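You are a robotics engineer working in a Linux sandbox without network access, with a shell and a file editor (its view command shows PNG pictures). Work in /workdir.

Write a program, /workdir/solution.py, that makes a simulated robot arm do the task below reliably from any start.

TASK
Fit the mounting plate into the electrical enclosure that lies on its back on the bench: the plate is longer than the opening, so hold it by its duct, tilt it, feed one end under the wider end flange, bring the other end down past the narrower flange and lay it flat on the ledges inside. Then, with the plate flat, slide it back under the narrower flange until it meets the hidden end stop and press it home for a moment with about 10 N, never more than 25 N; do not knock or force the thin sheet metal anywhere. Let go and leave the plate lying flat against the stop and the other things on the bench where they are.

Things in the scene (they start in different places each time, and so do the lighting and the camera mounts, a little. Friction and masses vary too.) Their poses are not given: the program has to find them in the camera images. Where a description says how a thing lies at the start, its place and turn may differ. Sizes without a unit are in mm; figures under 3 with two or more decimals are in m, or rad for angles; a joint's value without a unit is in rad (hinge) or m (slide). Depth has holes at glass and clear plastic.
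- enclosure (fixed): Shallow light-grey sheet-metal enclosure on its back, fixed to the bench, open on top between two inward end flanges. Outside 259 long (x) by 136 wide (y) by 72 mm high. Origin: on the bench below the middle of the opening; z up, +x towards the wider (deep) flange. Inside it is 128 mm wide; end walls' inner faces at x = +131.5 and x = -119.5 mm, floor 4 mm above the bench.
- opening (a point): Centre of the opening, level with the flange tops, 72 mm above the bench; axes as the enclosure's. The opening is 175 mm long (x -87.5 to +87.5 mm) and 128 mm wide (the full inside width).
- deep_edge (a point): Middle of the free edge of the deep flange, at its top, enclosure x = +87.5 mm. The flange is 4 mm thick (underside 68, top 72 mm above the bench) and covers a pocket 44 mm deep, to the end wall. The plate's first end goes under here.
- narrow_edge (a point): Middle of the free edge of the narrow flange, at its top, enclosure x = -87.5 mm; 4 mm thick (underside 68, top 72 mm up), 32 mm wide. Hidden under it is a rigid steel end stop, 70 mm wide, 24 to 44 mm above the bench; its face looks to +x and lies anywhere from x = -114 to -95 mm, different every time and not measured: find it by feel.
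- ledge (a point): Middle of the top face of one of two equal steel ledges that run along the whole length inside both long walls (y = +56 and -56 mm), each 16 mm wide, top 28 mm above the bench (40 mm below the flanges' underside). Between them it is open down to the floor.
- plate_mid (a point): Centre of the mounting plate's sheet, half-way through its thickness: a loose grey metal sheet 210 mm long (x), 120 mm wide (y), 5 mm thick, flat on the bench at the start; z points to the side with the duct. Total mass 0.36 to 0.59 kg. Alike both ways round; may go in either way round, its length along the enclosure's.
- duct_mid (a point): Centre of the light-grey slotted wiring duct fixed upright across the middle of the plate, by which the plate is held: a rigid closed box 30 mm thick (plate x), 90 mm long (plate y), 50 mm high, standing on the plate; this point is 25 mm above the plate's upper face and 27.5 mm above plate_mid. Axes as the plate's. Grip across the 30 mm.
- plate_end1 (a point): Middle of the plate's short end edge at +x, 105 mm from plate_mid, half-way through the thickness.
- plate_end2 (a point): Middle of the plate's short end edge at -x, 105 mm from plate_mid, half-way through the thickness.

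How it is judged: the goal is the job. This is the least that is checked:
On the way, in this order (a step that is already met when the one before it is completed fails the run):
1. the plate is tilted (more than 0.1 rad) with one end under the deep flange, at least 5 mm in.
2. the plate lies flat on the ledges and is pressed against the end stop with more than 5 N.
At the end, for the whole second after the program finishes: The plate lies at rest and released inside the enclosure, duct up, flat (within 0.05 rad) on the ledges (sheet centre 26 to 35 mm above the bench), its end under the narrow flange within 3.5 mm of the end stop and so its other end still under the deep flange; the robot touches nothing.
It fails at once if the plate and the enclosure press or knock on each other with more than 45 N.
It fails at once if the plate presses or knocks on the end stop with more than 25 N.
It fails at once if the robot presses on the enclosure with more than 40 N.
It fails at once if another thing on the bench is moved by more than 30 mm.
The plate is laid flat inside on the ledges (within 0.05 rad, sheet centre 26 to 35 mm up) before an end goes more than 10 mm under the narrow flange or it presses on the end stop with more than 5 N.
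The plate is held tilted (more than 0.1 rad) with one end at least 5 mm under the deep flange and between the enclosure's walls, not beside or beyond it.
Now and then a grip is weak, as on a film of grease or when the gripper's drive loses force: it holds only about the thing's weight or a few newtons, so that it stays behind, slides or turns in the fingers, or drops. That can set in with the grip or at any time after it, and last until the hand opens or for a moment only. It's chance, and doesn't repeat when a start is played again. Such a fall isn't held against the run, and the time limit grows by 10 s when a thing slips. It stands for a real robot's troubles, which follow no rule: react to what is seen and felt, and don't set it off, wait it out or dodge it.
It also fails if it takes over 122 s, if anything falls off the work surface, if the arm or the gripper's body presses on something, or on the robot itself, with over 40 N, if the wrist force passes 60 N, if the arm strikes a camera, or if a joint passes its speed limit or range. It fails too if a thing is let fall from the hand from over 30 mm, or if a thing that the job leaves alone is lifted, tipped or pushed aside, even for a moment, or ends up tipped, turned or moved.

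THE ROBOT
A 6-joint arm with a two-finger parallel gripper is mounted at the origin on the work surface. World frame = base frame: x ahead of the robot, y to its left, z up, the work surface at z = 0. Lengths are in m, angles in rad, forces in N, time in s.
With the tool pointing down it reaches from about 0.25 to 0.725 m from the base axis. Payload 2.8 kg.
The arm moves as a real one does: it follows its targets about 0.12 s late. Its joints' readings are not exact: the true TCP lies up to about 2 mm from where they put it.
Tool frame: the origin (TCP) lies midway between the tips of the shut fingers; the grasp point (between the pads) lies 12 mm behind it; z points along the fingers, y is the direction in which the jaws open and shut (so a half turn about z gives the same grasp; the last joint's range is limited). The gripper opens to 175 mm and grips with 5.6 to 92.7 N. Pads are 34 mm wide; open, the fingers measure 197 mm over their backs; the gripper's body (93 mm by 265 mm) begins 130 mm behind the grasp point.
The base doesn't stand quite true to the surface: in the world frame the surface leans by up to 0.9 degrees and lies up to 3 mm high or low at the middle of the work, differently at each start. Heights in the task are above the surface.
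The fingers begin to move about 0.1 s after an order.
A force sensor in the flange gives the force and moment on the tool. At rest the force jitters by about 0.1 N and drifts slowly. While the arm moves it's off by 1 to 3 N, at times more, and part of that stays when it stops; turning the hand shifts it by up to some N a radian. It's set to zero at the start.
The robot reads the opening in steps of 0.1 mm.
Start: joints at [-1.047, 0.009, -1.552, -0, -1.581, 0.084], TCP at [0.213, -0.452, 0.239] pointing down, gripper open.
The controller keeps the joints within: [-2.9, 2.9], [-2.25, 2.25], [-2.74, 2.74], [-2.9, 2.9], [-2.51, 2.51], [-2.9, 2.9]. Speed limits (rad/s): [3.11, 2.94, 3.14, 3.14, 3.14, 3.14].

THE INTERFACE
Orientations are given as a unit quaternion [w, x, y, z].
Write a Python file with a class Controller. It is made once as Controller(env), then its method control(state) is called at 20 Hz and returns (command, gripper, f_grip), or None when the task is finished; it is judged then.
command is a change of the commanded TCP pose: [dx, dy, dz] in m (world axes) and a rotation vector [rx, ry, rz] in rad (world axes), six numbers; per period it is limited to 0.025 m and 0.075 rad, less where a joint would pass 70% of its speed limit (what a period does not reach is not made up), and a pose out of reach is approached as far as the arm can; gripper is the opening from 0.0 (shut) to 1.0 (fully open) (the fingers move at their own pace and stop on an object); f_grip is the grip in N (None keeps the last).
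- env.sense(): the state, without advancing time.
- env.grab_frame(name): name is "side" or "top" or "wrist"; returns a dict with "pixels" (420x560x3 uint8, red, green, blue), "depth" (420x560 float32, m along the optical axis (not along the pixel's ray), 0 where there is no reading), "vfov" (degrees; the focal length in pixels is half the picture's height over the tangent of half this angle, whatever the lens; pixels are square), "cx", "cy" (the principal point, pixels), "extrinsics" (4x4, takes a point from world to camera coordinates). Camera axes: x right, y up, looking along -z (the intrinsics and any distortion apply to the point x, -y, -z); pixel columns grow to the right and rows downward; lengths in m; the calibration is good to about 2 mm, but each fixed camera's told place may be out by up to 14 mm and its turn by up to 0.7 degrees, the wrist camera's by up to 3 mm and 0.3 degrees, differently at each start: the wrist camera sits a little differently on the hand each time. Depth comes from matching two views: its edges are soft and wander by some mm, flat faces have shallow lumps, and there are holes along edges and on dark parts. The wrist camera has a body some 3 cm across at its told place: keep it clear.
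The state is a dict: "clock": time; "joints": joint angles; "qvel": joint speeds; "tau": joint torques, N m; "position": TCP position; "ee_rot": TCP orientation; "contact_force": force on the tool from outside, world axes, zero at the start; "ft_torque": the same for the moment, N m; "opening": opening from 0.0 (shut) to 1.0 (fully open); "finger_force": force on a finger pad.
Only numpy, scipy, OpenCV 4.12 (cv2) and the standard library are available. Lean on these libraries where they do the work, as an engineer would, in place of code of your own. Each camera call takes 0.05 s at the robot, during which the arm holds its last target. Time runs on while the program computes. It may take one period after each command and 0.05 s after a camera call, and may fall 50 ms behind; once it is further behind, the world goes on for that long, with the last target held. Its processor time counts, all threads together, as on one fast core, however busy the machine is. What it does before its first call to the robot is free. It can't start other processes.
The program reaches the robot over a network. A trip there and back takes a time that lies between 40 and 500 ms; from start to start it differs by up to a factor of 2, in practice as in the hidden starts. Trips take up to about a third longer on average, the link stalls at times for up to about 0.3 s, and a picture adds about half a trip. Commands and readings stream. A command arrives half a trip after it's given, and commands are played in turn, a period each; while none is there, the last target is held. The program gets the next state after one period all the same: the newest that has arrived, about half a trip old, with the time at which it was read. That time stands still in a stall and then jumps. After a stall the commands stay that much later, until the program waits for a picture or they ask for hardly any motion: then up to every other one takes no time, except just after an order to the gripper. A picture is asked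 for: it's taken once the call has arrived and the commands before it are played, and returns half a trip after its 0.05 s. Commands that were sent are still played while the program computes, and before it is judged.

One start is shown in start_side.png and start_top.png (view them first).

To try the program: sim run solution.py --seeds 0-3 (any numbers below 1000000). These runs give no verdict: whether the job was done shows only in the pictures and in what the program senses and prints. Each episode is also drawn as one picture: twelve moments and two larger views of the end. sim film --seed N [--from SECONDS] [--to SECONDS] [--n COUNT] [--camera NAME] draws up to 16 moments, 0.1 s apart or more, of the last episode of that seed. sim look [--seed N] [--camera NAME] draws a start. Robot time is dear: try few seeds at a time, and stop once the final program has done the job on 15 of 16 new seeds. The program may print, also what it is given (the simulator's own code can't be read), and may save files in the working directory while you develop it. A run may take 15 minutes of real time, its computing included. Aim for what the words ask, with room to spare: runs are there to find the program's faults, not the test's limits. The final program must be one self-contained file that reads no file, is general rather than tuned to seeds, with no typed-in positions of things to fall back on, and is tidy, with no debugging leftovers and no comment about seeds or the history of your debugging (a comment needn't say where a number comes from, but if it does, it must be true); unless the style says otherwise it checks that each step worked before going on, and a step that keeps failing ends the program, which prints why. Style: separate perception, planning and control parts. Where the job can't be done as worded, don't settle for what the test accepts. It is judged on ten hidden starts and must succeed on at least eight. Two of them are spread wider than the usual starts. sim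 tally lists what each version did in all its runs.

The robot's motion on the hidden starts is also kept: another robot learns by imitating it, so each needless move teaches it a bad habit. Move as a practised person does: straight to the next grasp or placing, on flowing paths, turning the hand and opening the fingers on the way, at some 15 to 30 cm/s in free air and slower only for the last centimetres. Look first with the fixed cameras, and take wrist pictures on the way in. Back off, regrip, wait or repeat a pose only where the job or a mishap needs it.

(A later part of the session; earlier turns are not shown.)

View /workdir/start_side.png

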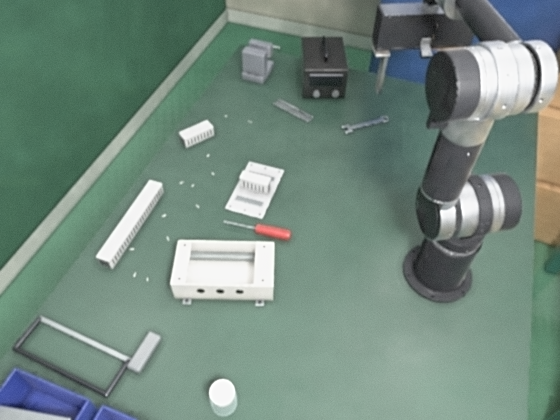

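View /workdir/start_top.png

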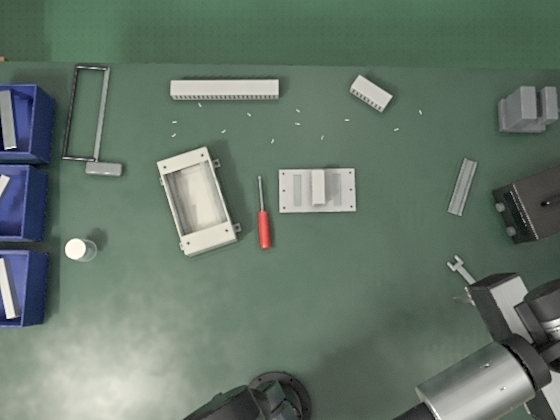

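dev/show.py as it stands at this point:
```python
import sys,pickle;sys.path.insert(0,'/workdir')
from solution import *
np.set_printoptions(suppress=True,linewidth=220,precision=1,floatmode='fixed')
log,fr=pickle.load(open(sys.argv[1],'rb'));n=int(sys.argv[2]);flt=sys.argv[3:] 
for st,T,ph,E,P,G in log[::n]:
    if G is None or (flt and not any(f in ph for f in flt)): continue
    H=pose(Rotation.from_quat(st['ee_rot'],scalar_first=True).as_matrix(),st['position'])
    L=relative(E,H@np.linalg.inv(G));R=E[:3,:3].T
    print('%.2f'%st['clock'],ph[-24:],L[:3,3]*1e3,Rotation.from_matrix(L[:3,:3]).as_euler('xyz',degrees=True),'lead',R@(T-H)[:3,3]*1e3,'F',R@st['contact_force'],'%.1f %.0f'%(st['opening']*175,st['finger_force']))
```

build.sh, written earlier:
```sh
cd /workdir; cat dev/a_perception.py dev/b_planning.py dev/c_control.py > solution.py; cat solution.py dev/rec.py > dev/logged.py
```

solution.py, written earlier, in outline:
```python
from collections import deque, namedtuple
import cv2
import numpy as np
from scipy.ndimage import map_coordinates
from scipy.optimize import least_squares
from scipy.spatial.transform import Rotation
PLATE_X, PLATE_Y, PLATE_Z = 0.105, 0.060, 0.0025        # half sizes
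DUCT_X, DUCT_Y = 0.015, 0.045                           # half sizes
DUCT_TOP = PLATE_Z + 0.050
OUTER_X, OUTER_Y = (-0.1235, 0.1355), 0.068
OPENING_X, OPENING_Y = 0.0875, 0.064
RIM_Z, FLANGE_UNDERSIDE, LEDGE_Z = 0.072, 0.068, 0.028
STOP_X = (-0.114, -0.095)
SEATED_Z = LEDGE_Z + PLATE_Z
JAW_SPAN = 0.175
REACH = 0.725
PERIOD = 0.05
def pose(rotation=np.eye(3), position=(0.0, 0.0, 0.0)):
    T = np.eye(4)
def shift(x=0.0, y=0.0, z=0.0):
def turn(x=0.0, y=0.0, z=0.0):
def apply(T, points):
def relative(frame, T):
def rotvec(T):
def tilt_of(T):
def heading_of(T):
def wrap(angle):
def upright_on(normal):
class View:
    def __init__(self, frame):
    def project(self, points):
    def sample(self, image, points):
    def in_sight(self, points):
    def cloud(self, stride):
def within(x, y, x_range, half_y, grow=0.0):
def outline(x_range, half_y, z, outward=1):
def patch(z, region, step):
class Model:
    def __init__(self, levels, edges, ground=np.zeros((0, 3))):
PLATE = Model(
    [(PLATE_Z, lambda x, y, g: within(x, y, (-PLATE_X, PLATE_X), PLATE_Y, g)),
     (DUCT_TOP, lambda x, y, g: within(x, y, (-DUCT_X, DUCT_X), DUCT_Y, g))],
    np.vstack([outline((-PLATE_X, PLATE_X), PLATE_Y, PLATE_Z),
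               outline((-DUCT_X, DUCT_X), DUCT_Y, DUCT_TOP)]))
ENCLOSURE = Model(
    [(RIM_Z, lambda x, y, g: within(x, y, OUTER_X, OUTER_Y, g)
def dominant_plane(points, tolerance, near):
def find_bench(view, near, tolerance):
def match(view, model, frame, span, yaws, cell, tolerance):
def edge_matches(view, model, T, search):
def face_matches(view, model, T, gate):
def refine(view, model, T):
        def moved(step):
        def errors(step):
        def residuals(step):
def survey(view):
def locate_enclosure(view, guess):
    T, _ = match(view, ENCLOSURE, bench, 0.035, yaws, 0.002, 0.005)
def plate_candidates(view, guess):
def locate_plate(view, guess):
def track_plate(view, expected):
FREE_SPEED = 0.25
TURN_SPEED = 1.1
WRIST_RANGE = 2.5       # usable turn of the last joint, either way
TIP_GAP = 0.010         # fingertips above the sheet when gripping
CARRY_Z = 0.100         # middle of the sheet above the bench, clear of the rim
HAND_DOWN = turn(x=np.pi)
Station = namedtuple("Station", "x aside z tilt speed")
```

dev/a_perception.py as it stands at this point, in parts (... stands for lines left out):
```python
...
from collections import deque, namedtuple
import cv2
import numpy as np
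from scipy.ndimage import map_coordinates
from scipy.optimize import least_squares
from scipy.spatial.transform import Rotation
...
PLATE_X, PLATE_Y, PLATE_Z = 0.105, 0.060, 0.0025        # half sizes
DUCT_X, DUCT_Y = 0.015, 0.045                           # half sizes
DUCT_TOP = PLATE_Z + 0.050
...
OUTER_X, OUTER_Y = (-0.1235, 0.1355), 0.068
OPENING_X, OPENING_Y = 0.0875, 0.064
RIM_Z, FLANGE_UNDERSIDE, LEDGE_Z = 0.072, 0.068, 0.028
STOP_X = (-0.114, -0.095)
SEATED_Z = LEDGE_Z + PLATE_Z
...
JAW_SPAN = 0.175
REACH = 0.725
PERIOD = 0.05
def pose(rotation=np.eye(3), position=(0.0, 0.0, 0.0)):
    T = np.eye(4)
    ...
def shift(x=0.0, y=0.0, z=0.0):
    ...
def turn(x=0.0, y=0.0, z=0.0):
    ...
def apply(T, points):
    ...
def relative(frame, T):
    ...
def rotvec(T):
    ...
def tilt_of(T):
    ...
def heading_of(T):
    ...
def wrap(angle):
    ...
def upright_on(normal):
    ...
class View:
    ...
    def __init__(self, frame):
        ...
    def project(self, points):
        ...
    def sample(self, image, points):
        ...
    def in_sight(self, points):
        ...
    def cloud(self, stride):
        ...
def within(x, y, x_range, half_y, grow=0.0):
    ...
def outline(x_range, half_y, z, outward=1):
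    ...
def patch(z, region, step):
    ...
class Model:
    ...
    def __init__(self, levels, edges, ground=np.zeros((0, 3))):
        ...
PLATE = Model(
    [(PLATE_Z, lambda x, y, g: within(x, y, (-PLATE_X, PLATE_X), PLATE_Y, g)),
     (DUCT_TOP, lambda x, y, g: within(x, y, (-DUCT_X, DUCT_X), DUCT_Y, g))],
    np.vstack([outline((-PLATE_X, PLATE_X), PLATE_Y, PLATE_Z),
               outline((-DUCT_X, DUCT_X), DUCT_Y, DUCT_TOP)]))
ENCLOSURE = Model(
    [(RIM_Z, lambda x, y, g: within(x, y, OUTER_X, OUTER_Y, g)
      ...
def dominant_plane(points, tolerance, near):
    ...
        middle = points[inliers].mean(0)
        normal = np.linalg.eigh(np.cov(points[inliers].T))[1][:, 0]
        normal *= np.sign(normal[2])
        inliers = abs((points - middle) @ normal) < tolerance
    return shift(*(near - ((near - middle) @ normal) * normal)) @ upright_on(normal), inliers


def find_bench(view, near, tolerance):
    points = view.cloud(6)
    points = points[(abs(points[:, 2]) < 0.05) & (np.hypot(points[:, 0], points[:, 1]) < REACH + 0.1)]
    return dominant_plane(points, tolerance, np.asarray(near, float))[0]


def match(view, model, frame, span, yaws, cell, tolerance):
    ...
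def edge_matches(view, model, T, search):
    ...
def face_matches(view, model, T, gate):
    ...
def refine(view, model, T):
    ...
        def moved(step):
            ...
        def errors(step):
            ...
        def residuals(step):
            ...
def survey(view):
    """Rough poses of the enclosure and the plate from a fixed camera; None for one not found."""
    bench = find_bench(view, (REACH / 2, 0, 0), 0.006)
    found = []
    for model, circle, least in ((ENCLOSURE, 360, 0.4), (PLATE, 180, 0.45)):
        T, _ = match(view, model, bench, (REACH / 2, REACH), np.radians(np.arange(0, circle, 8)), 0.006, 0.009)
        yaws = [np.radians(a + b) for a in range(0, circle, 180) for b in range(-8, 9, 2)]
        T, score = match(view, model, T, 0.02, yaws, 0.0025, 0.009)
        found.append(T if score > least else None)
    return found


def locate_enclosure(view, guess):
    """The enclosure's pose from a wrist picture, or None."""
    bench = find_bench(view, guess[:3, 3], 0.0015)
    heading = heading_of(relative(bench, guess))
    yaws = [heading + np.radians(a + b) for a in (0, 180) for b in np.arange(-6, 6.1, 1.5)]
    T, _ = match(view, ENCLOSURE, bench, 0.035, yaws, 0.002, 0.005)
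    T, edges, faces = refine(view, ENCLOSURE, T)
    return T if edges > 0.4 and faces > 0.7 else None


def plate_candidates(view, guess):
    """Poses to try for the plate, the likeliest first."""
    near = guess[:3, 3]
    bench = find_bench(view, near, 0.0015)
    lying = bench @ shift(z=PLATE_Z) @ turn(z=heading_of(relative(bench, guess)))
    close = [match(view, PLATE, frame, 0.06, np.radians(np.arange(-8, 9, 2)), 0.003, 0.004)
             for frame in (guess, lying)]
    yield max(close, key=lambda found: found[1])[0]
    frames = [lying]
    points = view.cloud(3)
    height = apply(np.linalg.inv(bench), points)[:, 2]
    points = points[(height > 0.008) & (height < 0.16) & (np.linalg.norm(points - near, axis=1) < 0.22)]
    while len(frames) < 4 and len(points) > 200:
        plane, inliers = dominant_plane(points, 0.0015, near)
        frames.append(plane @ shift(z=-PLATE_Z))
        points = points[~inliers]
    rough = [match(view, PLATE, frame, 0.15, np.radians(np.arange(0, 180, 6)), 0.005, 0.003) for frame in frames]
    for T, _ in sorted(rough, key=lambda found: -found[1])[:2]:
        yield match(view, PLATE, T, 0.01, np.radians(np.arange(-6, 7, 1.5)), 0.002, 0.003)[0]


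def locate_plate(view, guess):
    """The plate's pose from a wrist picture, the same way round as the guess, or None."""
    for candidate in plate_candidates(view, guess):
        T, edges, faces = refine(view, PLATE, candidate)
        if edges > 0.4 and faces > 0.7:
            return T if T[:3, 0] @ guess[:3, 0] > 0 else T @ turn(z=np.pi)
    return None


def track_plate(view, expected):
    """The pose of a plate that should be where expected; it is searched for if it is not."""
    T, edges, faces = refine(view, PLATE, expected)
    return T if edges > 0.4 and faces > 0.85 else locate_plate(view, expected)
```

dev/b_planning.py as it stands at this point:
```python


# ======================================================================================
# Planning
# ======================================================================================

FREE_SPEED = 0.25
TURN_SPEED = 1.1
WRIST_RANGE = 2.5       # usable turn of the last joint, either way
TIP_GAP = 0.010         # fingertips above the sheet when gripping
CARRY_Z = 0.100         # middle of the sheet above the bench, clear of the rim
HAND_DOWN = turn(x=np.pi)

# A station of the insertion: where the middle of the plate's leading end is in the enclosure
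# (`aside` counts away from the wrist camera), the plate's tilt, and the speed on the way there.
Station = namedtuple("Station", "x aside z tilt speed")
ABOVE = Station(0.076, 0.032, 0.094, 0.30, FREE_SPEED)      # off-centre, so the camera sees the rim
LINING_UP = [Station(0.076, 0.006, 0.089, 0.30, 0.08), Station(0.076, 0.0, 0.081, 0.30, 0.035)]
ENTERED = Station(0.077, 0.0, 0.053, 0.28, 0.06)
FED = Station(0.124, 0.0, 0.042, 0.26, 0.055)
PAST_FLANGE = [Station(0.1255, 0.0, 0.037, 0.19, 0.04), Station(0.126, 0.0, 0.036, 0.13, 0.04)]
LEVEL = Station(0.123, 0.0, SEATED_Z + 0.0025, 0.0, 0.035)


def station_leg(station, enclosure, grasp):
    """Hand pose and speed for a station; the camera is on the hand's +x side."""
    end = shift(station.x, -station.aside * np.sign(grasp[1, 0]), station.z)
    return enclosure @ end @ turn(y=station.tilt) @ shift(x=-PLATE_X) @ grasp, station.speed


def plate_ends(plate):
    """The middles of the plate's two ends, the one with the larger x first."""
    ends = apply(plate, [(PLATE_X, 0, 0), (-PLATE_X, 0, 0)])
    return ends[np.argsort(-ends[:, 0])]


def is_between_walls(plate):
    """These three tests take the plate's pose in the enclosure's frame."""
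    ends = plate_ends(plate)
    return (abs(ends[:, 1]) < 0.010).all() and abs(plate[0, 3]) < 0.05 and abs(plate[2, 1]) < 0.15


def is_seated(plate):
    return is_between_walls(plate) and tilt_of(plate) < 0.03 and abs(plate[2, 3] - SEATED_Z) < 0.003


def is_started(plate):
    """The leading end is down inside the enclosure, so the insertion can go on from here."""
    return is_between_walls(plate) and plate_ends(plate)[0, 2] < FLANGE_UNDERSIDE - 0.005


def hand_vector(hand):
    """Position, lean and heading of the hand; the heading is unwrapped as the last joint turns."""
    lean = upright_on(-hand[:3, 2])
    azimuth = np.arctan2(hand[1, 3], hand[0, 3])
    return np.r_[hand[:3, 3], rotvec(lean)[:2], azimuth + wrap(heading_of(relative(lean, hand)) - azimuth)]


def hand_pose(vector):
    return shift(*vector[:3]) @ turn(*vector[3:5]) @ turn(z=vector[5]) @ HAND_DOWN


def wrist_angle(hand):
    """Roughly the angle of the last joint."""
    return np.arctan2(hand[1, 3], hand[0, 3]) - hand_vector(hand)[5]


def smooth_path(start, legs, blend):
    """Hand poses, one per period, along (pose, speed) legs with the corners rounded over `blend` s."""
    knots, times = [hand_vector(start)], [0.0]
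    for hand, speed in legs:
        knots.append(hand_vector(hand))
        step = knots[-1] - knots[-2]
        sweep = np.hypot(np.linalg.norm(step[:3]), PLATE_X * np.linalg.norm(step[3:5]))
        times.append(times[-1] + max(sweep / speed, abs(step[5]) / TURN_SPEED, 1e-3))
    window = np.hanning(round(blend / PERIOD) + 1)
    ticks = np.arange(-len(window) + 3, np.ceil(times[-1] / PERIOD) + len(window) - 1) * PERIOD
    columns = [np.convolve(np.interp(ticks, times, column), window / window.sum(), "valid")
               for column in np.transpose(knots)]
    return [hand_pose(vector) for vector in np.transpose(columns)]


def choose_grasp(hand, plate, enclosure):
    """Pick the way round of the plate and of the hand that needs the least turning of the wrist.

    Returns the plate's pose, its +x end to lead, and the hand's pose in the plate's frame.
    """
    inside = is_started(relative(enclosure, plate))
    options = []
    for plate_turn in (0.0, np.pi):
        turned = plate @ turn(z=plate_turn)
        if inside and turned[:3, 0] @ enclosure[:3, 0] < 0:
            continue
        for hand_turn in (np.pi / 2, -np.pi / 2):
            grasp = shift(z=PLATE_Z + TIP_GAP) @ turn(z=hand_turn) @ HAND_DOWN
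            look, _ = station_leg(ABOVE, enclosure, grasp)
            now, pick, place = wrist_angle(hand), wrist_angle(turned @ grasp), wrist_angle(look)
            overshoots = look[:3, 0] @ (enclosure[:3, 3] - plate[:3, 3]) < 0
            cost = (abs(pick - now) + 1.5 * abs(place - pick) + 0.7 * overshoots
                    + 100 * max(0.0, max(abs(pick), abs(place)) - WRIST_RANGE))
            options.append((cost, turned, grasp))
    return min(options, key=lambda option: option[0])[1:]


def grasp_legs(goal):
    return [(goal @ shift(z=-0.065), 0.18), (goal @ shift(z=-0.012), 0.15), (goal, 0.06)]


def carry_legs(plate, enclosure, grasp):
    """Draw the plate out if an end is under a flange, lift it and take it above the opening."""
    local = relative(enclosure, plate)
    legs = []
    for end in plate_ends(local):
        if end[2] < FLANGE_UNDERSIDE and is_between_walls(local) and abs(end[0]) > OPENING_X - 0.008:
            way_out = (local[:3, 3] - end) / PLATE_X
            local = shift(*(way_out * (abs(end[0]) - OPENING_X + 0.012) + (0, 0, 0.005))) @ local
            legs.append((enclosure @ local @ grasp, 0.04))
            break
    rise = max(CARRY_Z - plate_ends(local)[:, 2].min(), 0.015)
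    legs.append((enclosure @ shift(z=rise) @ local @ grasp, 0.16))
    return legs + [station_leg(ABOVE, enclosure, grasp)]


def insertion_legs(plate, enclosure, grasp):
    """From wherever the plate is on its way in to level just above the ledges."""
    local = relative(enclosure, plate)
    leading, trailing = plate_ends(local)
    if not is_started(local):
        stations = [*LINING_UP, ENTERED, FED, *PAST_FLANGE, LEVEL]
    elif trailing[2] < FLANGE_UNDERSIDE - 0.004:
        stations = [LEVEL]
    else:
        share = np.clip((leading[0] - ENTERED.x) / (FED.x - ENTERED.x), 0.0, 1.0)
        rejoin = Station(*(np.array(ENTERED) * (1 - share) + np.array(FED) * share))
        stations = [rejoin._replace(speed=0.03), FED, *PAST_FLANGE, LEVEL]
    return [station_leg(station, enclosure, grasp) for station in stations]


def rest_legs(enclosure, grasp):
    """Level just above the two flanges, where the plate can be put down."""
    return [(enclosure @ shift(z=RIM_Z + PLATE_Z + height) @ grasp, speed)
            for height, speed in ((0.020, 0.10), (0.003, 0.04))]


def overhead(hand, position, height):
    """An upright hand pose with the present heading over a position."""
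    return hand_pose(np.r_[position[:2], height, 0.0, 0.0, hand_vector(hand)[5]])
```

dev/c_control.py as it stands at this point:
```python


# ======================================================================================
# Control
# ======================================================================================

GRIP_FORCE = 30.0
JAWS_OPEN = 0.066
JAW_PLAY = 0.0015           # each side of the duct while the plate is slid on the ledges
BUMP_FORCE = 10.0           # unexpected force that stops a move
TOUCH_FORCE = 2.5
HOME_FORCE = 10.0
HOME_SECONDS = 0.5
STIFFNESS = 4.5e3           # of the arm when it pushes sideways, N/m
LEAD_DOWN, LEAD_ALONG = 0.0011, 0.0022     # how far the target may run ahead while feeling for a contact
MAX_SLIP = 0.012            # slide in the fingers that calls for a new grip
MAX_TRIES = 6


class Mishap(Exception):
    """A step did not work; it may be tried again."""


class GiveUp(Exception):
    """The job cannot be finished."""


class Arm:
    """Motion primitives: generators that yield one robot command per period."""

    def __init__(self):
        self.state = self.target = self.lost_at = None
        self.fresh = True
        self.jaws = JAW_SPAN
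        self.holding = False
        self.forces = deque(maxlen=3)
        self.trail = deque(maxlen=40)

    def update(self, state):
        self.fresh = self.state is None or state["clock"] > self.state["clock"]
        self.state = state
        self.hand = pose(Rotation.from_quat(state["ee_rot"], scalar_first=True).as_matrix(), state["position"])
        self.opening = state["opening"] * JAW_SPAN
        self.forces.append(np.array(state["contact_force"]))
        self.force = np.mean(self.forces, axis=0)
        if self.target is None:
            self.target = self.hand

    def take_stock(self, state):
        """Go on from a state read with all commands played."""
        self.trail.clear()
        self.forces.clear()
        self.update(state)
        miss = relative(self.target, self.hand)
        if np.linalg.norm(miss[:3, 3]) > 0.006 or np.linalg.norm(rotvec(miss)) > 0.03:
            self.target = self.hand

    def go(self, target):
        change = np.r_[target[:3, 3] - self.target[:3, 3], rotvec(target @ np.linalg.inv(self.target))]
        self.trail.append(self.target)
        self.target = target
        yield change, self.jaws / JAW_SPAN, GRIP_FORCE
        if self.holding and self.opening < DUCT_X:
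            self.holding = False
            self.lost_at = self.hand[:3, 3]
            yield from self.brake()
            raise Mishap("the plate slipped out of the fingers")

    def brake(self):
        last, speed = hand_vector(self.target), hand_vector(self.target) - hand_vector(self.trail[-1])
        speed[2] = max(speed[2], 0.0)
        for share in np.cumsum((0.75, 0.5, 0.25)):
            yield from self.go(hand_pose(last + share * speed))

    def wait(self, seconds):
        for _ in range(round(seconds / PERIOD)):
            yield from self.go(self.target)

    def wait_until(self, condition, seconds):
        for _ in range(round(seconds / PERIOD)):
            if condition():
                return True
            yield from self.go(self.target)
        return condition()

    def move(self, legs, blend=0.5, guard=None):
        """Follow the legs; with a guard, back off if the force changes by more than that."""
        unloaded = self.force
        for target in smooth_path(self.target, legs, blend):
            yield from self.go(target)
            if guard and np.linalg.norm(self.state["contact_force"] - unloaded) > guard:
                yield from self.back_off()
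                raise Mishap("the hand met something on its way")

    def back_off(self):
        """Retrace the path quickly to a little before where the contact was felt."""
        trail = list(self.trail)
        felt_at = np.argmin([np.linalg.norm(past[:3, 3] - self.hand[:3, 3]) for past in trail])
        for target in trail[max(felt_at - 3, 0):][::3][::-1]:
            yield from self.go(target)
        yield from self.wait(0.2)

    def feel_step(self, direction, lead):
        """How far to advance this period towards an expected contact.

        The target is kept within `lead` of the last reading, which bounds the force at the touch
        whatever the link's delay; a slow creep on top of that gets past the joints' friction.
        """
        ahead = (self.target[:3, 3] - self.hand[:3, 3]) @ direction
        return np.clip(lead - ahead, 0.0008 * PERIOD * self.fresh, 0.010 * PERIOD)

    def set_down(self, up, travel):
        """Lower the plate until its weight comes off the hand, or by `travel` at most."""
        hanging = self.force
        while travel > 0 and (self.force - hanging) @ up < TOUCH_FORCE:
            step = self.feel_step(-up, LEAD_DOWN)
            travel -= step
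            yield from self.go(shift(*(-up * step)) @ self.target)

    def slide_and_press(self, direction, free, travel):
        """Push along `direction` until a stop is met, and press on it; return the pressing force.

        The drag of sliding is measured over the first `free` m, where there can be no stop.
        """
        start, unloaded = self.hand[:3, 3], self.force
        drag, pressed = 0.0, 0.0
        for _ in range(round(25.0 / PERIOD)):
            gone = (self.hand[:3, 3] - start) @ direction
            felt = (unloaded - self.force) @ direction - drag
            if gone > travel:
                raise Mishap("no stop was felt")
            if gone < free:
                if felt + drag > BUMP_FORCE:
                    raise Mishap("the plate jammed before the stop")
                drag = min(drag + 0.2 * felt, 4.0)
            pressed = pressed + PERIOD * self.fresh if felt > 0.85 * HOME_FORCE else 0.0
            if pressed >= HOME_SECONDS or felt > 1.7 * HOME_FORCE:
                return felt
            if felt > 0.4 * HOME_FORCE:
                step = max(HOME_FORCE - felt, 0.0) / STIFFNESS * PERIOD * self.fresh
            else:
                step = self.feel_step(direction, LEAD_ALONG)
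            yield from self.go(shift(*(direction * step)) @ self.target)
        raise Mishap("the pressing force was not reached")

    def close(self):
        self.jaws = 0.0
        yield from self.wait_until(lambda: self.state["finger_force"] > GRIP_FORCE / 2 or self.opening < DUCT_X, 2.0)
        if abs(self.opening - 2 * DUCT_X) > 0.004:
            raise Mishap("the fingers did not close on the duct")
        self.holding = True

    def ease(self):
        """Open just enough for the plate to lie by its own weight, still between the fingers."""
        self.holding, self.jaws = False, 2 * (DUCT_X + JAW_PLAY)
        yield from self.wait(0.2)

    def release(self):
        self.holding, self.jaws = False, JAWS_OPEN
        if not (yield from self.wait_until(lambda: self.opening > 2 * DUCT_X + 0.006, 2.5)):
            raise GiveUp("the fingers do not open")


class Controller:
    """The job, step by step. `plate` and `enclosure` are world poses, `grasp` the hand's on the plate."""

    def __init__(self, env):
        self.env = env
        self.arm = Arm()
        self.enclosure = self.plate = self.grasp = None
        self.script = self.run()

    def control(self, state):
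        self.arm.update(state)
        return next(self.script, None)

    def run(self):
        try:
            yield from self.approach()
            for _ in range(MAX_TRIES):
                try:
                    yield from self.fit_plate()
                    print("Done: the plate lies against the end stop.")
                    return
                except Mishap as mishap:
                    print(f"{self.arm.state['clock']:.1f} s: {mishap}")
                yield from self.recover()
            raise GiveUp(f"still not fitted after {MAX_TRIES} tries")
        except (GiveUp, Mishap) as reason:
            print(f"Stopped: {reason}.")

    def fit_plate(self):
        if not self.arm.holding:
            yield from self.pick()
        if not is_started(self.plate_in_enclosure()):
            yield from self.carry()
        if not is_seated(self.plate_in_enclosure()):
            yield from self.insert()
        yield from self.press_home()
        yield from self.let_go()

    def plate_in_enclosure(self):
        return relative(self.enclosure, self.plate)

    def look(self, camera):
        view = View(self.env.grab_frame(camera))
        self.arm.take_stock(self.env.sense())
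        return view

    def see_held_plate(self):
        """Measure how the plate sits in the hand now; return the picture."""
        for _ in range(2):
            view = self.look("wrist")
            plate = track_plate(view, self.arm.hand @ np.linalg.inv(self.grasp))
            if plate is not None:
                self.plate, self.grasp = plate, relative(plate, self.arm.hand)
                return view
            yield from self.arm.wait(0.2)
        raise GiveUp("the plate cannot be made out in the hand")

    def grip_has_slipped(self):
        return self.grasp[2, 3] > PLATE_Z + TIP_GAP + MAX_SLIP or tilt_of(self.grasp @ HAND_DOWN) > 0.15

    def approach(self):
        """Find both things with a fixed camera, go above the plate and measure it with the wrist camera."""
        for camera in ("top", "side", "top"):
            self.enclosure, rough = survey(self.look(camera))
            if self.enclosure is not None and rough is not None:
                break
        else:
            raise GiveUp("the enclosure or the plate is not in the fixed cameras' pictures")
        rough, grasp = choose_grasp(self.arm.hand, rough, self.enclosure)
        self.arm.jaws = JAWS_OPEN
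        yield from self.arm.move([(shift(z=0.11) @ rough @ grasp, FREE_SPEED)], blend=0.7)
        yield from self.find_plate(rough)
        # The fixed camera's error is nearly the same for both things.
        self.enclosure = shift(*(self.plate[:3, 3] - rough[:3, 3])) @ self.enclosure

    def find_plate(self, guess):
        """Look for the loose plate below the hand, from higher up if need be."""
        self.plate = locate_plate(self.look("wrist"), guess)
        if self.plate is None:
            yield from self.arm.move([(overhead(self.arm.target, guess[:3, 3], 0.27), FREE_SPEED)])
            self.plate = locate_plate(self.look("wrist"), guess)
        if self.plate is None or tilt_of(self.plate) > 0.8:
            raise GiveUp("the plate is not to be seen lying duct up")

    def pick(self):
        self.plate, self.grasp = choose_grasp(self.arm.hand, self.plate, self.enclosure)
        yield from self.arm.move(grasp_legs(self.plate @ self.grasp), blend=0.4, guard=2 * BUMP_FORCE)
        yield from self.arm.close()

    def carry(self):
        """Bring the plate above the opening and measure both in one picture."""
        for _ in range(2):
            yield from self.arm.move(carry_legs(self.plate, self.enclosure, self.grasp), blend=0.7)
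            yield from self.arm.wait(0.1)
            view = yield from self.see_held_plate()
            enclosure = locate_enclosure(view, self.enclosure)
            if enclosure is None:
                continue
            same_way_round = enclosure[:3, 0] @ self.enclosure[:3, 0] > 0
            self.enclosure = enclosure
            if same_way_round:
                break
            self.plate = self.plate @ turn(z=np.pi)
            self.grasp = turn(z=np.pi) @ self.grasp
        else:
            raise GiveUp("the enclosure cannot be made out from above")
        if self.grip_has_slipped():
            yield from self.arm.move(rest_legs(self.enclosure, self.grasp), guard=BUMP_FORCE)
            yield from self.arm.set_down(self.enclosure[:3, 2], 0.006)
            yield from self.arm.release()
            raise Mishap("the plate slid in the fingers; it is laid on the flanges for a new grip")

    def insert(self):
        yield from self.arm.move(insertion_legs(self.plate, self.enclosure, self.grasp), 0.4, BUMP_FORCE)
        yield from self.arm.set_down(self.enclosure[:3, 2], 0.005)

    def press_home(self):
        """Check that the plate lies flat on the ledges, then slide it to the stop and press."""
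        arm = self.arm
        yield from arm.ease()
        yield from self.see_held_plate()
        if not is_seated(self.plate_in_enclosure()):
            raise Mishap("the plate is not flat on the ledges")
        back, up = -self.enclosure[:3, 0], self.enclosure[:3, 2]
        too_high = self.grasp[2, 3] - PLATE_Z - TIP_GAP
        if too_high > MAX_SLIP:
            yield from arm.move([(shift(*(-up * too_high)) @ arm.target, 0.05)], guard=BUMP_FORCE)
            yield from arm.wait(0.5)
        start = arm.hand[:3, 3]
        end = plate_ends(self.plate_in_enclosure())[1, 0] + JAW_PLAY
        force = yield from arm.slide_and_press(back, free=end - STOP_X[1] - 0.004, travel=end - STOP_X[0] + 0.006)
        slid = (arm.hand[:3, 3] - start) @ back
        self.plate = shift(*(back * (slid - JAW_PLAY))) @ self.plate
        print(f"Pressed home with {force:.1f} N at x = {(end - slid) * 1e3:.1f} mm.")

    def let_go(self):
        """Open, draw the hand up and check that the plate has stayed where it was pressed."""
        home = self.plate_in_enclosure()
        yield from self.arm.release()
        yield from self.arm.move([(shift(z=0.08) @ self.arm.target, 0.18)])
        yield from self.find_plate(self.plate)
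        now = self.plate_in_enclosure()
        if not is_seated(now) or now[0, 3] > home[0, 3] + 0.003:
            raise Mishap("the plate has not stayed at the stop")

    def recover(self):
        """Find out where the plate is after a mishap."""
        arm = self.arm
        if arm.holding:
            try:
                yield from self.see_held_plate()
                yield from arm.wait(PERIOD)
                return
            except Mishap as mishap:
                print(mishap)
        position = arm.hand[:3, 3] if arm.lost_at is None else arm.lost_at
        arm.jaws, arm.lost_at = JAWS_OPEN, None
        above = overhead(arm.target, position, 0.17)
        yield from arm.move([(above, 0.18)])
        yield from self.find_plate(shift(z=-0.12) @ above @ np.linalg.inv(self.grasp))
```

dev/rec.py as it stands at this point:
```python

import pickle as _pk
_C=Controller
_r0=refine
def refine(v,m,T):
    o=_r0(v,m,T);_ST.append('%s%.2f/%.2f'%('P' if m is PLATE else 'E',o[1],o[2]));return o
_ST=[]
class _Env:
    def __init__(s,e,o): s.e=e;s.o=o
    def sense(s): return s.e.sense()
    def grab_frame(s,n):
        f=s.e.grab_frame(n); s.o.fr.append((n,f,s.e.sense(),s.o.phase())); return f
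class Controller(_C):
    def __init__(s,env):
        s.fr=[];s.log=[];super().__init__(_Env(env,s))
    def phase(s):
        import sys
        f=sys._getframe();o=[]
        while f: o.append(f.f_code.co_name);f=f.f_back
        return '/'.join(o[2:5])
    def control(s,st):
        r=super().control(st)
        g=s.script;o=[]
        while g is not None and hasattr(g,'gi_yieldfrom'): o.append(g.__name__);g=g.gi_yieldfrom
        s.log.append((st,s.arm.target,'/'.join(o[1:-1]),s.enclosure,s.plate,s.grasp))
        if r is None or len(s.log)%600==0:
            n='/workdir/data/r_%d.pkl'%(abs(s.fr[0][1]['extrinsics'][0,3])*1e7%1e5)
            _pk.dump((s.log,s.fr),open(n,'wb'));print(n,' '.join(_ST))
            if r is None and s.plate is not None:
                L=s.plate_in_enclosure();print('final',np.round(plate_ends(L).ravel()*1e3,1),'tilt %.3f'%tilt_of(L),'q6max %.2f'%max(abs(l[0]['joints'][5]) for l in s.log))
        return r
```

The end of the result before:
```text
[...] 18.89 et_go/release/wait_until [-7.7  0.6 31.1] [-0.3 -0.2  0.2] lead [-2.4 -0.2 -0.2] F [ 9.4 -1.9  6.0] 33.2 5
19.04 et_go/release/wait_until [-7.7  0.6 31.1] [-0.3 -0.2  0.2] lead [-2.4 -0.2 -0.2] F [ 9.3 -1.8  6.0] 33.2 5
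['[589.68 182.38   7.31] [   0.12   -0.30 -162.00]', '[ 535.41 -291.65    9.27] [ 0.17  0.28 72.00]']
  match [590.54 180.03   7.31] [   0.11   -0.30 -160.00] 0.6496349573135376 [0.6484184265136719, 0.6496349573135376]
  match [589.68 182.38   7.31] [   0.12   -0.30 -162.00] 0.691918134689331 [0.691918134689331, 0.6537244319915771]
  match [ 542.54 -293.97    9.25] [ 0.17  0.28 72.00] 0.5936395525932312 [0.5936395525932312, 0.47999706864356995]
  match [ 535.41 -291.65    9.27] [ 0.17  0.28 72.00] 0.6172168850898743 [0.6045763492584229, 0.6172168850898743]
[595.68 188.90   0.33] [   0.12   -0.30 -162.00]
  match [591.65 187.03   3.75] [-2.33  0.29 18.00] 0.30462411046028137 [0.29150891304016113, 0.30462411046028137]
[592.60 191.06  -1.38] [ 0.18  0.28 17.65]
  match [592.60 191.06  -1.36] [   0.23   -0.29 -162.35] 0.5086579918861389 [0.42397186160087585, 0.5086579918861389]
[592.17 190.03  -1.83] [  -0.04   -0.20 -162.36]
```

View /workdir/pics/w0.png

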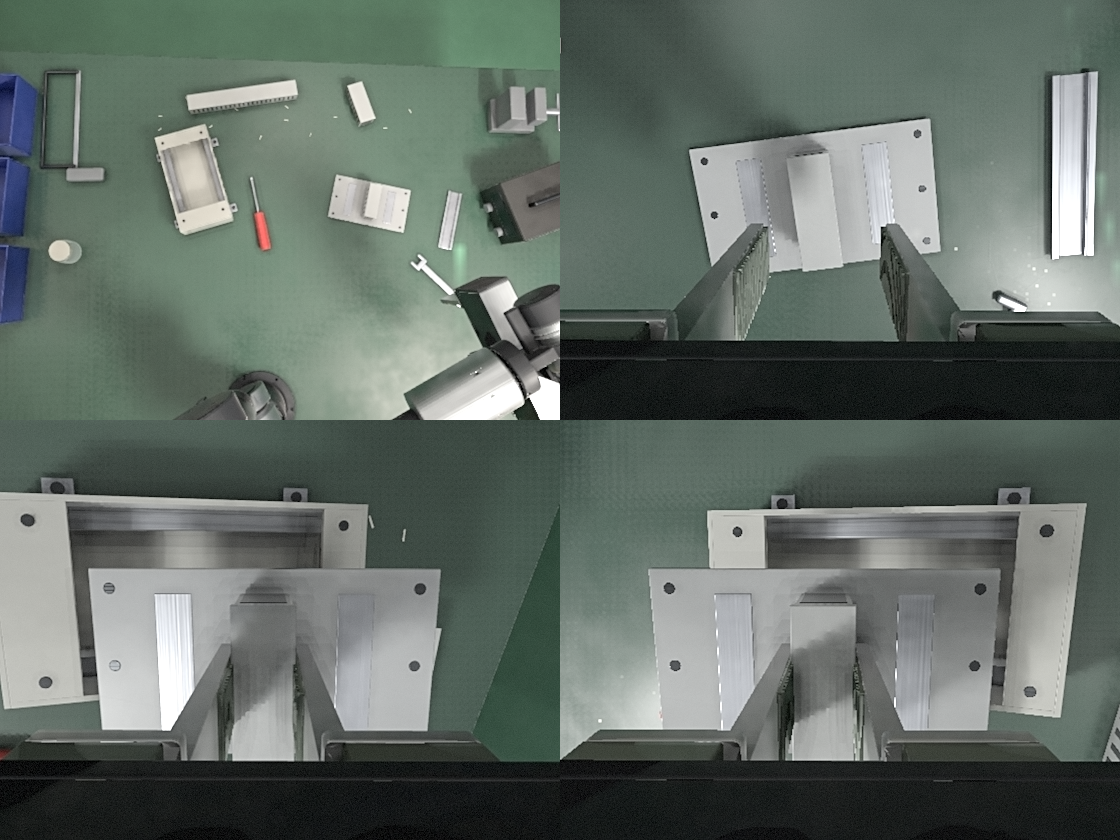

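```bash
cd /workdir; cat > dev/ed.py <<'E'
def sub(s,a,b,n=1):
    assert s.count(a)==n,(a,s.count(a))
    return s.replace(a,b)
def between(s,a,b,new):
    i=s.index(a);j=s.index(b,i);return s[:i]+new+s[j:]
E
python3 - <<'E'
import sys;sys.path.insert(0,'dev')
from ed import *
s=open('dev/a_perception.py').read()
s=between(s,'def find_bench','def match','''def find_bench(view):
    """A frame on the bench in the middle of the arm's reach, from a view of the whole bench."""
    points = view.cloud(6)
    points = points[(abs(points[:, 2]) < 0.05) & (np.hypot(points[:, 0], points[:, 1]) < REACH + 0.1)]
    return dominant_plane(points, 0.006, np.array([REACH / 2, 0.0, 0.0]))[0]


def bench_below(view, bench, T):
    """The pose T laid flat on the bench, whose slope is known and whose height is taken from this view."""
    normal, near = bench[:3, 2], T[:3, 3]
    points = view.cloud(4)
    points = points[(abs(points[:, 2]) < 0.025) & (np.linalg.norm((points - near)[:, :2], axis=1) < 0.22)]
    height = np.median(points @ normal) if len(points) else bench[:3, 3] @ normal
    return shift(*(near + (height - near @ normal) * normal)) @ upright_on(normal) @ turn(z=heading_of(T))


''')
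s=sub(s,"find_bench(view, (REACH / 2, 0, 0), 0.006)","find_bench(view)")
s=between(s,'def locate_enclosure','def plate_candidates','''def locate_enclosure(view, guess):
    """The enclosure's pose from a wrist picture, or None. It is tried both ways round."""
    frame = bench_below(view, guess, guess)
    fits = []
    for way_round, bonus in ((0, 0.05), (180, 0.0)):
        T, _ = match(view, ENCLOSURE, frame, 0.035, np.radians(way_round + np.arange(-6, 6.1, 1.5)), 0.002, 0.005)
        T, edges, faces = refine(view, ENCLOSURE, T)
        if edges > 0.6 and faces > 0.7:
            fits.append((edges + bonus, T))
    return max(fits, key=lambda fit: fit[0])[1] if fits else None


''')
s=sub(s,'''    bench = find_bench(view, near, 0.0015)
    lying = bench @ shift(z=PLATE_Z) @ turn(z=heading_of(relative(bench, guess)))
''','''    bench = bench_below(view, bench, guess)
    lying = bench @ shift(z=PLATE_Z)
''')
s=s.replace("plate_candidates(view, guess)","plate_candidates(view, bench, guess)").replace("locate_plate(view, guess)","locate_plate(view, bench, guess)").replace("track_plate(view, expected)","track_plate(view, bench, expected)").replace("locate_plate(view, expected)","locate_plate(view, bench, expected)")
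open('dev/a_perception.py','w').write(s)
s=open('dev/b_planning.py').read()
s=between(s,'ABOVE = ','ENTERED = ','''ABOVE = Station(0.076, 0.028, 0.098, 0.30, FREE_SPEED)      # off-centre, so the camera sees the rim
LINING_UP = [Station(0.076, 0.005, 0.094, 0.30, 0.07), Station(0.076, 0.0, 0.089, 0.30, 0.03),
             Station(0.076, 0.0, 0.073, 0.295, 0.04)]
''')
s=sub(s,"SEATED_Z + 0.0025","SEATED_Z + 0.002")
open('dev/b_planning.py','w').write(s)
s=open('dev/c_control.py').read()
s=sub(s,'locate_plate(self.look("wrist"), guess)','locate_plate(self.look("wrist"), self.enclosure, guess)',2)
s=sub(s,'track_plate(view, self.arm.hand','track_plate(view, self.enclosure, self.arm.hand')
s=sub(s,"0.0011, 0.0022","0.0017, 0.0022")
s=sub(s,"0.0008 * PERIOD","0.001 * PERIOD")
s=sub(s,"HOME_FORCE = 10.0","HOME_FORCE = 11.0           # about 10 N on the stop; the ledges' friction takes the rest")
s=sub(s,"self.grasp), 0.4, BUMP_FORCE)","self.grasp), 0.55, BUMP_FORCE)")
open('dev/c_control.py','w').write(s)

s=open('dev/rec.py').read()
s=s.replace("            if r is None and s.plate is not None:","""            Y=[];cl=[];fm=0;f0=None;tm={}
            for st,T,ph,E,P,G in s.log:
                tm.setdefault(ph.split('/')[-1] if 'set_down' in ph else '/'.join(ph.split('/')[:2]),st['clock'])
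                if ph.endswith('insert/move'):
                    L=relative(E,pose(Rotation.from_quat(st['ee_rot'],scalar_first=True).as_matrix(),st['position'])@np.linalg.inv(G));e=plate_ends(L)
                    f0=st['contact_force'] if f0 is None else f0;fm=max(fm,np.linalg.norm(st['contact_force']-f0))
                    if e[0,2]<.076: Y.append((e[0,2]>.066,abs(e[0,1])))
                    cl.append(.1315-e[0,0]-.0005)
                    if .064<e[1,2]<.076: cl.append(e[1,0]+.0875-.0005)
            if Y: print('y at entry %.1f, later %.1f, x clear %.1f, dF %.1f'%(1e3*max([y for a,y in Y if a]+[0]),1e3*max(y for a,y in Y),1e3*min(cl),fm),{k[-10:]:round(v,1) for k,v in tm.items()})
            if r is None and s.plate is not None:""")
open('dev/rec.py','w').write(s)
E
sh dev/build.sh; python3 - <<'E'
import sys,pickle,glob;sys.path.insert(0,'/workdir')
import solution as A
from solution import *
r0=A.refine
def rf(*a):
    o=r0(*a);print('  ',np.round(o[1:],2),end='');return o
A.refine=rf
for g in glob.glob('data/r_*'):
    log,fr=pickle.load(open(g,'rb'))
    E=[l[3] for l in log if 'carry' in l[2]][0]
    n=locate_enclosure(View(fr[2][1]),E);print(g,np.round(relative(E,n)[:3,3]*1e3,1),np.round(np.degrees(rotvec(relative(E,n))),1))
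E
sim run dev/logged.py --seeds 8,1,5,7
```

```text
   [0.96 0.99]   [0.76 0.96]data/r_74382.pkl [ 2.4 -3.1 -1.8] [-0.3 -0.1 -0.3]
   [0.97 0.98]   [0.77 0.97]data/r_59166.pkl [-1.9  1.8 -2.1] [ 0.2 -0.1 -0.2]
   [0.96 0.98]   [0.79 0.97]data/r_16409.pkl [-0.8  3.9 -1.3] [-0.3 -0.1 -0.2]
   [0.99 0.98]   [0.74 0.95]data/r_70045.pkl [ 1.9 -4.1  0.9] [ 0.4 -0.1 -2. ]
   [0.94 0.98]   [0.8  0.95]data/r_30718.pkl [ 0.9 -0.3 -6.5] [-0.6  0.2 -1.3]
   [0.99 0.98]   [0.82 0.96]data/r_92036.pkl [ 6.7 -4.4 -3.1] [ 0.3  0.2 -0.6]
seed 8: ran (22.54 s, 0.37 s of it while the program computed)
  peaks (forces smoothed over 0.04 s; joint_speed as a share of its limit): {'wrist_N': 12.81, 'joint_speed': 0.24}
  printed:
    Pressed home with 10.1 N at x = -103.7 mm.
    Done: the plate lies against the end stop.
    /workdir/data/r_74382.pkl P0.83/0.97 P0.66/0.97 E0.95/0.99 E0.73/0.95 P0.73/0.98 P0.62/0.99
    y at entry 0.3, later 1.5, x clear 4.5, dF 2.1 {'roach/move': 0.0, 'plate/pick': 2.5, 'late/carry': 4.7, 'ate/insert': 8.0, 'set_down': 12.4, 'press_home': 13.5, 'ate/let_go': 19.5, '': 20.7}
    final [ 1.068e+02 -5.000e-01  3.080e+01 -1.032e+02 -1.000e-01  3.090e+01] tilt 0.006 q6max 1.55
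seed 1: ran (24.96 s, 0.38 s of it while the program computed)
  peaks (forces smoothed over 0.04 s; joint_speed as a share of its limit): {'wrist_N': 13.6, 'joint_speed': 0.2}
  printed:
    Pressed home with 11.2 N at x = -112.9 mm.
    Done: the plate lies against the end stop.
    /workdir/data/r_70045.pkl P0.91/0.97 P0.88/0.98 E0.98/0.98 E0.73/0.99 P0.66/0.99 P0.68/0.98
    y at entry 1.6, later 2.6, x clear 4.6, dF 3.2 {'roach/move': 0.0, 'plate/pick': 4.0, 'late/carry': 6.2, 'ate/insert': 8.9, 'set_down': 13.2, 'press_home': 14.9, 'ate/let_go': 21.8, '': 23.1}
    final [  97.4    0.8   30.  -112.6    0.7   30.5] tilt 0.003 q6max 0.88
seed 5: ran (21.23 s, 0.37 s of it while the program computed)
  peaks (forces smoothed over 0.04 s; joint_speed as a share of its limit): {'wrist_N': 13.01, 'joint_speed': 0.19}
  printed:
    Pressed home with 10.1 N at x = -93.4 mm.
    Done: the plate lies against the end stop.
    /workdir/data/r_87045.pkl P0.72/0.98 P0.76/0.98 E0.97/0.98 E0.79/0.95 P0.65/0.99 P0.72/0.99
    y at entry 0.2, later 1.5, x clear 4.7, dF 2.5 {'roach/move': 0.0, 'plate/pick': 4.2, 'late/carry': 6.2, 'ate/insert': 9.5, 'set_down': 13.8, 'press_home': 14.6, 'ate/let_go': 18.2, '': 19.4}
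    final [ 1.148e+02  1.000e-01  3.140e+01 -9.520e+01  1.400e+00  3.130e+01] tilt 0.002 q6max 1.43
seed 7: ran (26.22 s, 0.34 s of it while the program computed)
  peaks (forces smoothed over 0.04 s; joint_speed as a share of its limit): {'wrist_N': 13.8, 'joint_speed': 0.23}
  printed:
    Pressed home with 10.2 N at x = -104.0 mm.
    Done: the plate lies against the end stop.
    /workdir/data/r_27052.pkl P0.79/0.96 P0.74/0.99 E0.94/0.97 E0.72/0.95 P0.81/0.98 P0.60/0.99
    y at entry 0.3, later 1.7, x clear 4.5, dF 2.8 {'roach/move': 0.0, 'plate/pick': 4.2, 'late/carry': 6.6, 'ate/insert': 10.2, 'set_down': 14.6, 'press_home': 16.8, 'ate/let_go': 22.8, '': 24.2}
    final [ 106.4    0.    30.3 -103.6    0.5   30.2] tilt 0.003 q6max 1.81
seed 1 drawn, picture: /workdir/pics/film_14_1.png
seed 5 drawn, picture: /workdir/pics/film_14_5.png
seed 7 drawn, picture: /workdir/pics/film_14_7.png
seed 8 drawn, picture: /workdir/pics/film_14_8.png
4 run
```

```bash
cd /workdir; sed -i 's/STOP_X\[1\] - 0.004/STOP_X[1] - 0.005/' dev/c_control.py; sed -i 's/^import pickle as _pk/import pickle as _pk\nnp.set_printoptions(suppress=True)/' dev/rec.py; sh dev/build.sh; python3 dev/show.py data/r_27052.pkl 4 set_down ease
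cat > dev/fault.sh <<'E'
# usage: fault.sh phase start_tick n_ticks seed
cd /workdir; cat dev/logged.py > dev/faulty.py; cat >> dev/faulty.py <<F
_C2=Controller
class Controller(_C2):
    k=0
    def control(s,st):
        r=super().control(st)
        if s.k or '$1' in s.log[-1][2]: s.k+=1
        if r is not None and $2<s.k<=$2+$3: r=(r[0],0.032/0.175,r[2])
        return r
F
sim run dev/faulty.py --seeds $4
E
sh dev/fault.sh carry 0 18 10; sh dev/fault.sh carry 32 6 11;  sh dev/fault.sh insert 8 6 12; sh dev/fault.sh insert 45 6 13
```

```text
14.71 it_plate/insert/set_down [19.5  0.2 41.2] [-0.1  3.5  0.0] lead [-2.3 -0.2 -8.9] F [ 4.3  2.5 -3.9] 29.9 30
14.91 it_plate/insert/set_down [18.3  0.2 36.0] [-0.1  1.3  0.0] lead [-0.6 -0.3 -3.9] F [ 3.6  1.9 -3.1] 29.9 30
15.10 it_plate/insert/set_down [17.9  0.2 33.0] [-0.1  0.2  0.0] lead [ 0.1 -0.2 -1.7] F [ 3.9  1.7 -4.0] 29.9 30
15.31 it_plate/insert/set_down [17.8  0.3 33.0] [-0.1  0.0 -0.0] lead [ 0.2 -0.3 -2.0] F [ 4.1  1.8 -4.0] 29.9 30
15.51 it_plate/insert/set_down [17.9  0.3 33.0] [-0.1  0.0 -0.0] lead [ 0.1 -0.3 -2.1] F [ 4.3  2.0 -3.7] 29.9 30
15.71 it_plate/insert/set_down [18.2  0.2 32.2] [-0.1 -0.1 -0.0] lead [-0.2 -0.2 -1.7] F [ 3.9  1.7 -4.0] 29.9 30
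15.90 it_plate/insert/set_down [18.2  0.2 32.0] [-0.1 -0.1 -0.0] lead [-0.2 -0.2 -1.7] F [ 4.3  1.9 -3.7] 29.9 30
16.10 it_plate/insert/set_down [17.5  0.3 31.9] [-0.1  0.0 -0.0] lead [ 0.5 -0.3 -1.8] F [ 4.5  2.1 -3.6] 29.9 30
16.30 it_plate/insert/set_down [17.1  0.3 31.7] [-0.1  0.1 -0.0] lead [ 0.9 -0.4 -1.8] F [ 4.6  1.9 -3.9] 29.9 30
16.49 it_plate/insert/set_down [17.5  0.3 31.1] [-0.1  0.0 -0.0] lead [ 0.5 -0.3 -1.7] F [ 3.9  2.0 -2.9] 29.9 30
16.70 it_plate/insert/set_down [17.6  0.3 30.8] [-0.1  0.0 -0.0] lead [ 0.4 -0.3 -1.7] F [ 3.8  1.7 -2.9] 29.9 30
16.91 ate/press_home/ease/wait [17.6  0.3 30.7] [-0.1  0.0  0.0] lead [ 0.4 -0.3 -1.7] F [4.8 2.1 2.9] 29.9 30
22.85 et_go/release/wait_until [-0.4  0.3 30.7] [ 0.4 -0.3 -0.0] lead [-2.8 -0.2 -0.5] F [15.3  3.5  7.5] 33.2 5
23.06 et_go/release/wait_until [-0.4  0.3 30.7] [ 0.4 -0.3 -0.0] lead [-2.8 -0.2 -0.5] F [15.7  3.6  7.6] 33.2 6
23.26 et_go/release/wait_until [-0.7  0.2 30.7] [ 0.4 -0.3 -0.0] lead [-2.5 -0.2 -0.5] F [ 3.4  2.0 -0.4] 34.1 0
seed 10: ran (26.08 s, 0.48 s of it while the program computed)
  peaks (forces smoothed over 0.04 s; joint_speed as a share of its limit): {'wrist_N': 13.13, 'joint_speed': 0.24}
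  printed:
    6.5 s: the plate slipped out of the fingers
    Pressed home with 10.8 N at x = -94.2 mm.
    Done: the plate lies against the end stop.
    /workdir/data/r_5913.pkl P0.83/0.98 P0.12/0.91 P0.88/0.95 P0.74/0.99 E0.96/0.97 E0.75/0.96 P0.68/0.98 P0.56/0.99
    y at entry 0.5, later 2.6, x clear 4.2, dF 3.3 {'roach/move': 0.0, 'plate/pick': 2.7, 'late/carry': 5.0, 'cover/move': 6.5, 'ate/insert': 13.4, 'set_down': 17.9, 'press_home': 19.2, 'ate/let_go': 22.9, '': 24.1}
    final [115.5   1.5  31.1 -94.4  -3.6  31. ] tilt 0.006 q6max 0.80
seed 10 drawn, picture: /workdir/pics/film_15_10.png
1 run
seed 11: ran (26.92 s, 0.42 s of it while the program computed)
  peaks (forces smoothed over 0.04 s; joint_speed as a share of its limit): {'wrist_N': 12.4, 'joint_speed': 0.3}
  printed:
    7.5 s: the plate slipped out of the fingers
    Pressed home with 10.3 N at x = -100.3 mm.
    Done: the plate lies against the end stop.
    /workdir/data/r_63371.pkl P0.84/0.96 P0.11/0.79 P0.83/0.97 P0.73/0.97 E0.99/0.97 E0.78/0.96 P0.70/0.98 P0.62/0.98
    y at entry 0.9, later 2.5, x clear 4.2, dF 3.4 {'roach/move': 0.0, 'plate/pick': 2.8, 'late/carry': 5.0, 'cover/move': 7.5, 'ate/insert': 13.1, 'set_down': 17.6, 'press_home': 19.3, 'ate/let_go': 23.8, '': 25.0}
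    final [ 107.7   -1.8   29.5 -102.3   -0.9   29.9] tilt 0.004 q6max 0.77
seed 11 drawn, picture: /workdir/pics/film_16_11.png
1 run
seed 12: ran (26.83 s, 0.55 s of it while the program computed)
  peaks (forces smoothed over 0.04 s; joint_speed as a share of its limit): {'wrist_N': 12.56, 'joint_speed': 0.44}
  printed:
    11.3 s: the plate slipped out of the fingers
    15.2 s: the hand met something on its way
    Pressed home with 10.1 N at x = -97.6 mm.
    Done: the plate lies against the end stop.
    /workdir/data/r_11406.pkl P0.82/0.98 P0.75/0.97 E0.98/0.99 E0.75/0.97 P0.30/0.89 P0.62/0.98 P0.58/0.99 P0.77/0.97 P0.69/0.98
    y at entry 0.0, later 2.9, x clear 4.5, dF 10.8 {'roach/move': 0.0, 'plate/pick': 4.2, 'late/carry': 6.3, 'ate/insert': 9.5, 'cover/move': 11.3, 'cover/wait': 15.2, 'set_down': 18.5, 'press_home': 19.7, 'ate/let_go': 23.7, '': 25.0}
    final [110.9  -0.1  30.3 -99.1   1.2  30.5] tilt 0.006 q6max 1.72
seed 12 drawn, picture: /workdir/pics/film_17_12.png
1 run
seed 13: stopped at 12.44 s: the force at the wrist passed 60 N (12.44 s, 0.26 s of it while the program computed)
  peaks (forces smoothed over 0.04 s; joint_speed as a share of its limit): {'wrist_N': 61.79, 'joint_speed': 0.25}
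seed 13 drawn, picture: /workdir/pics/film_18_13.png
1 run
```

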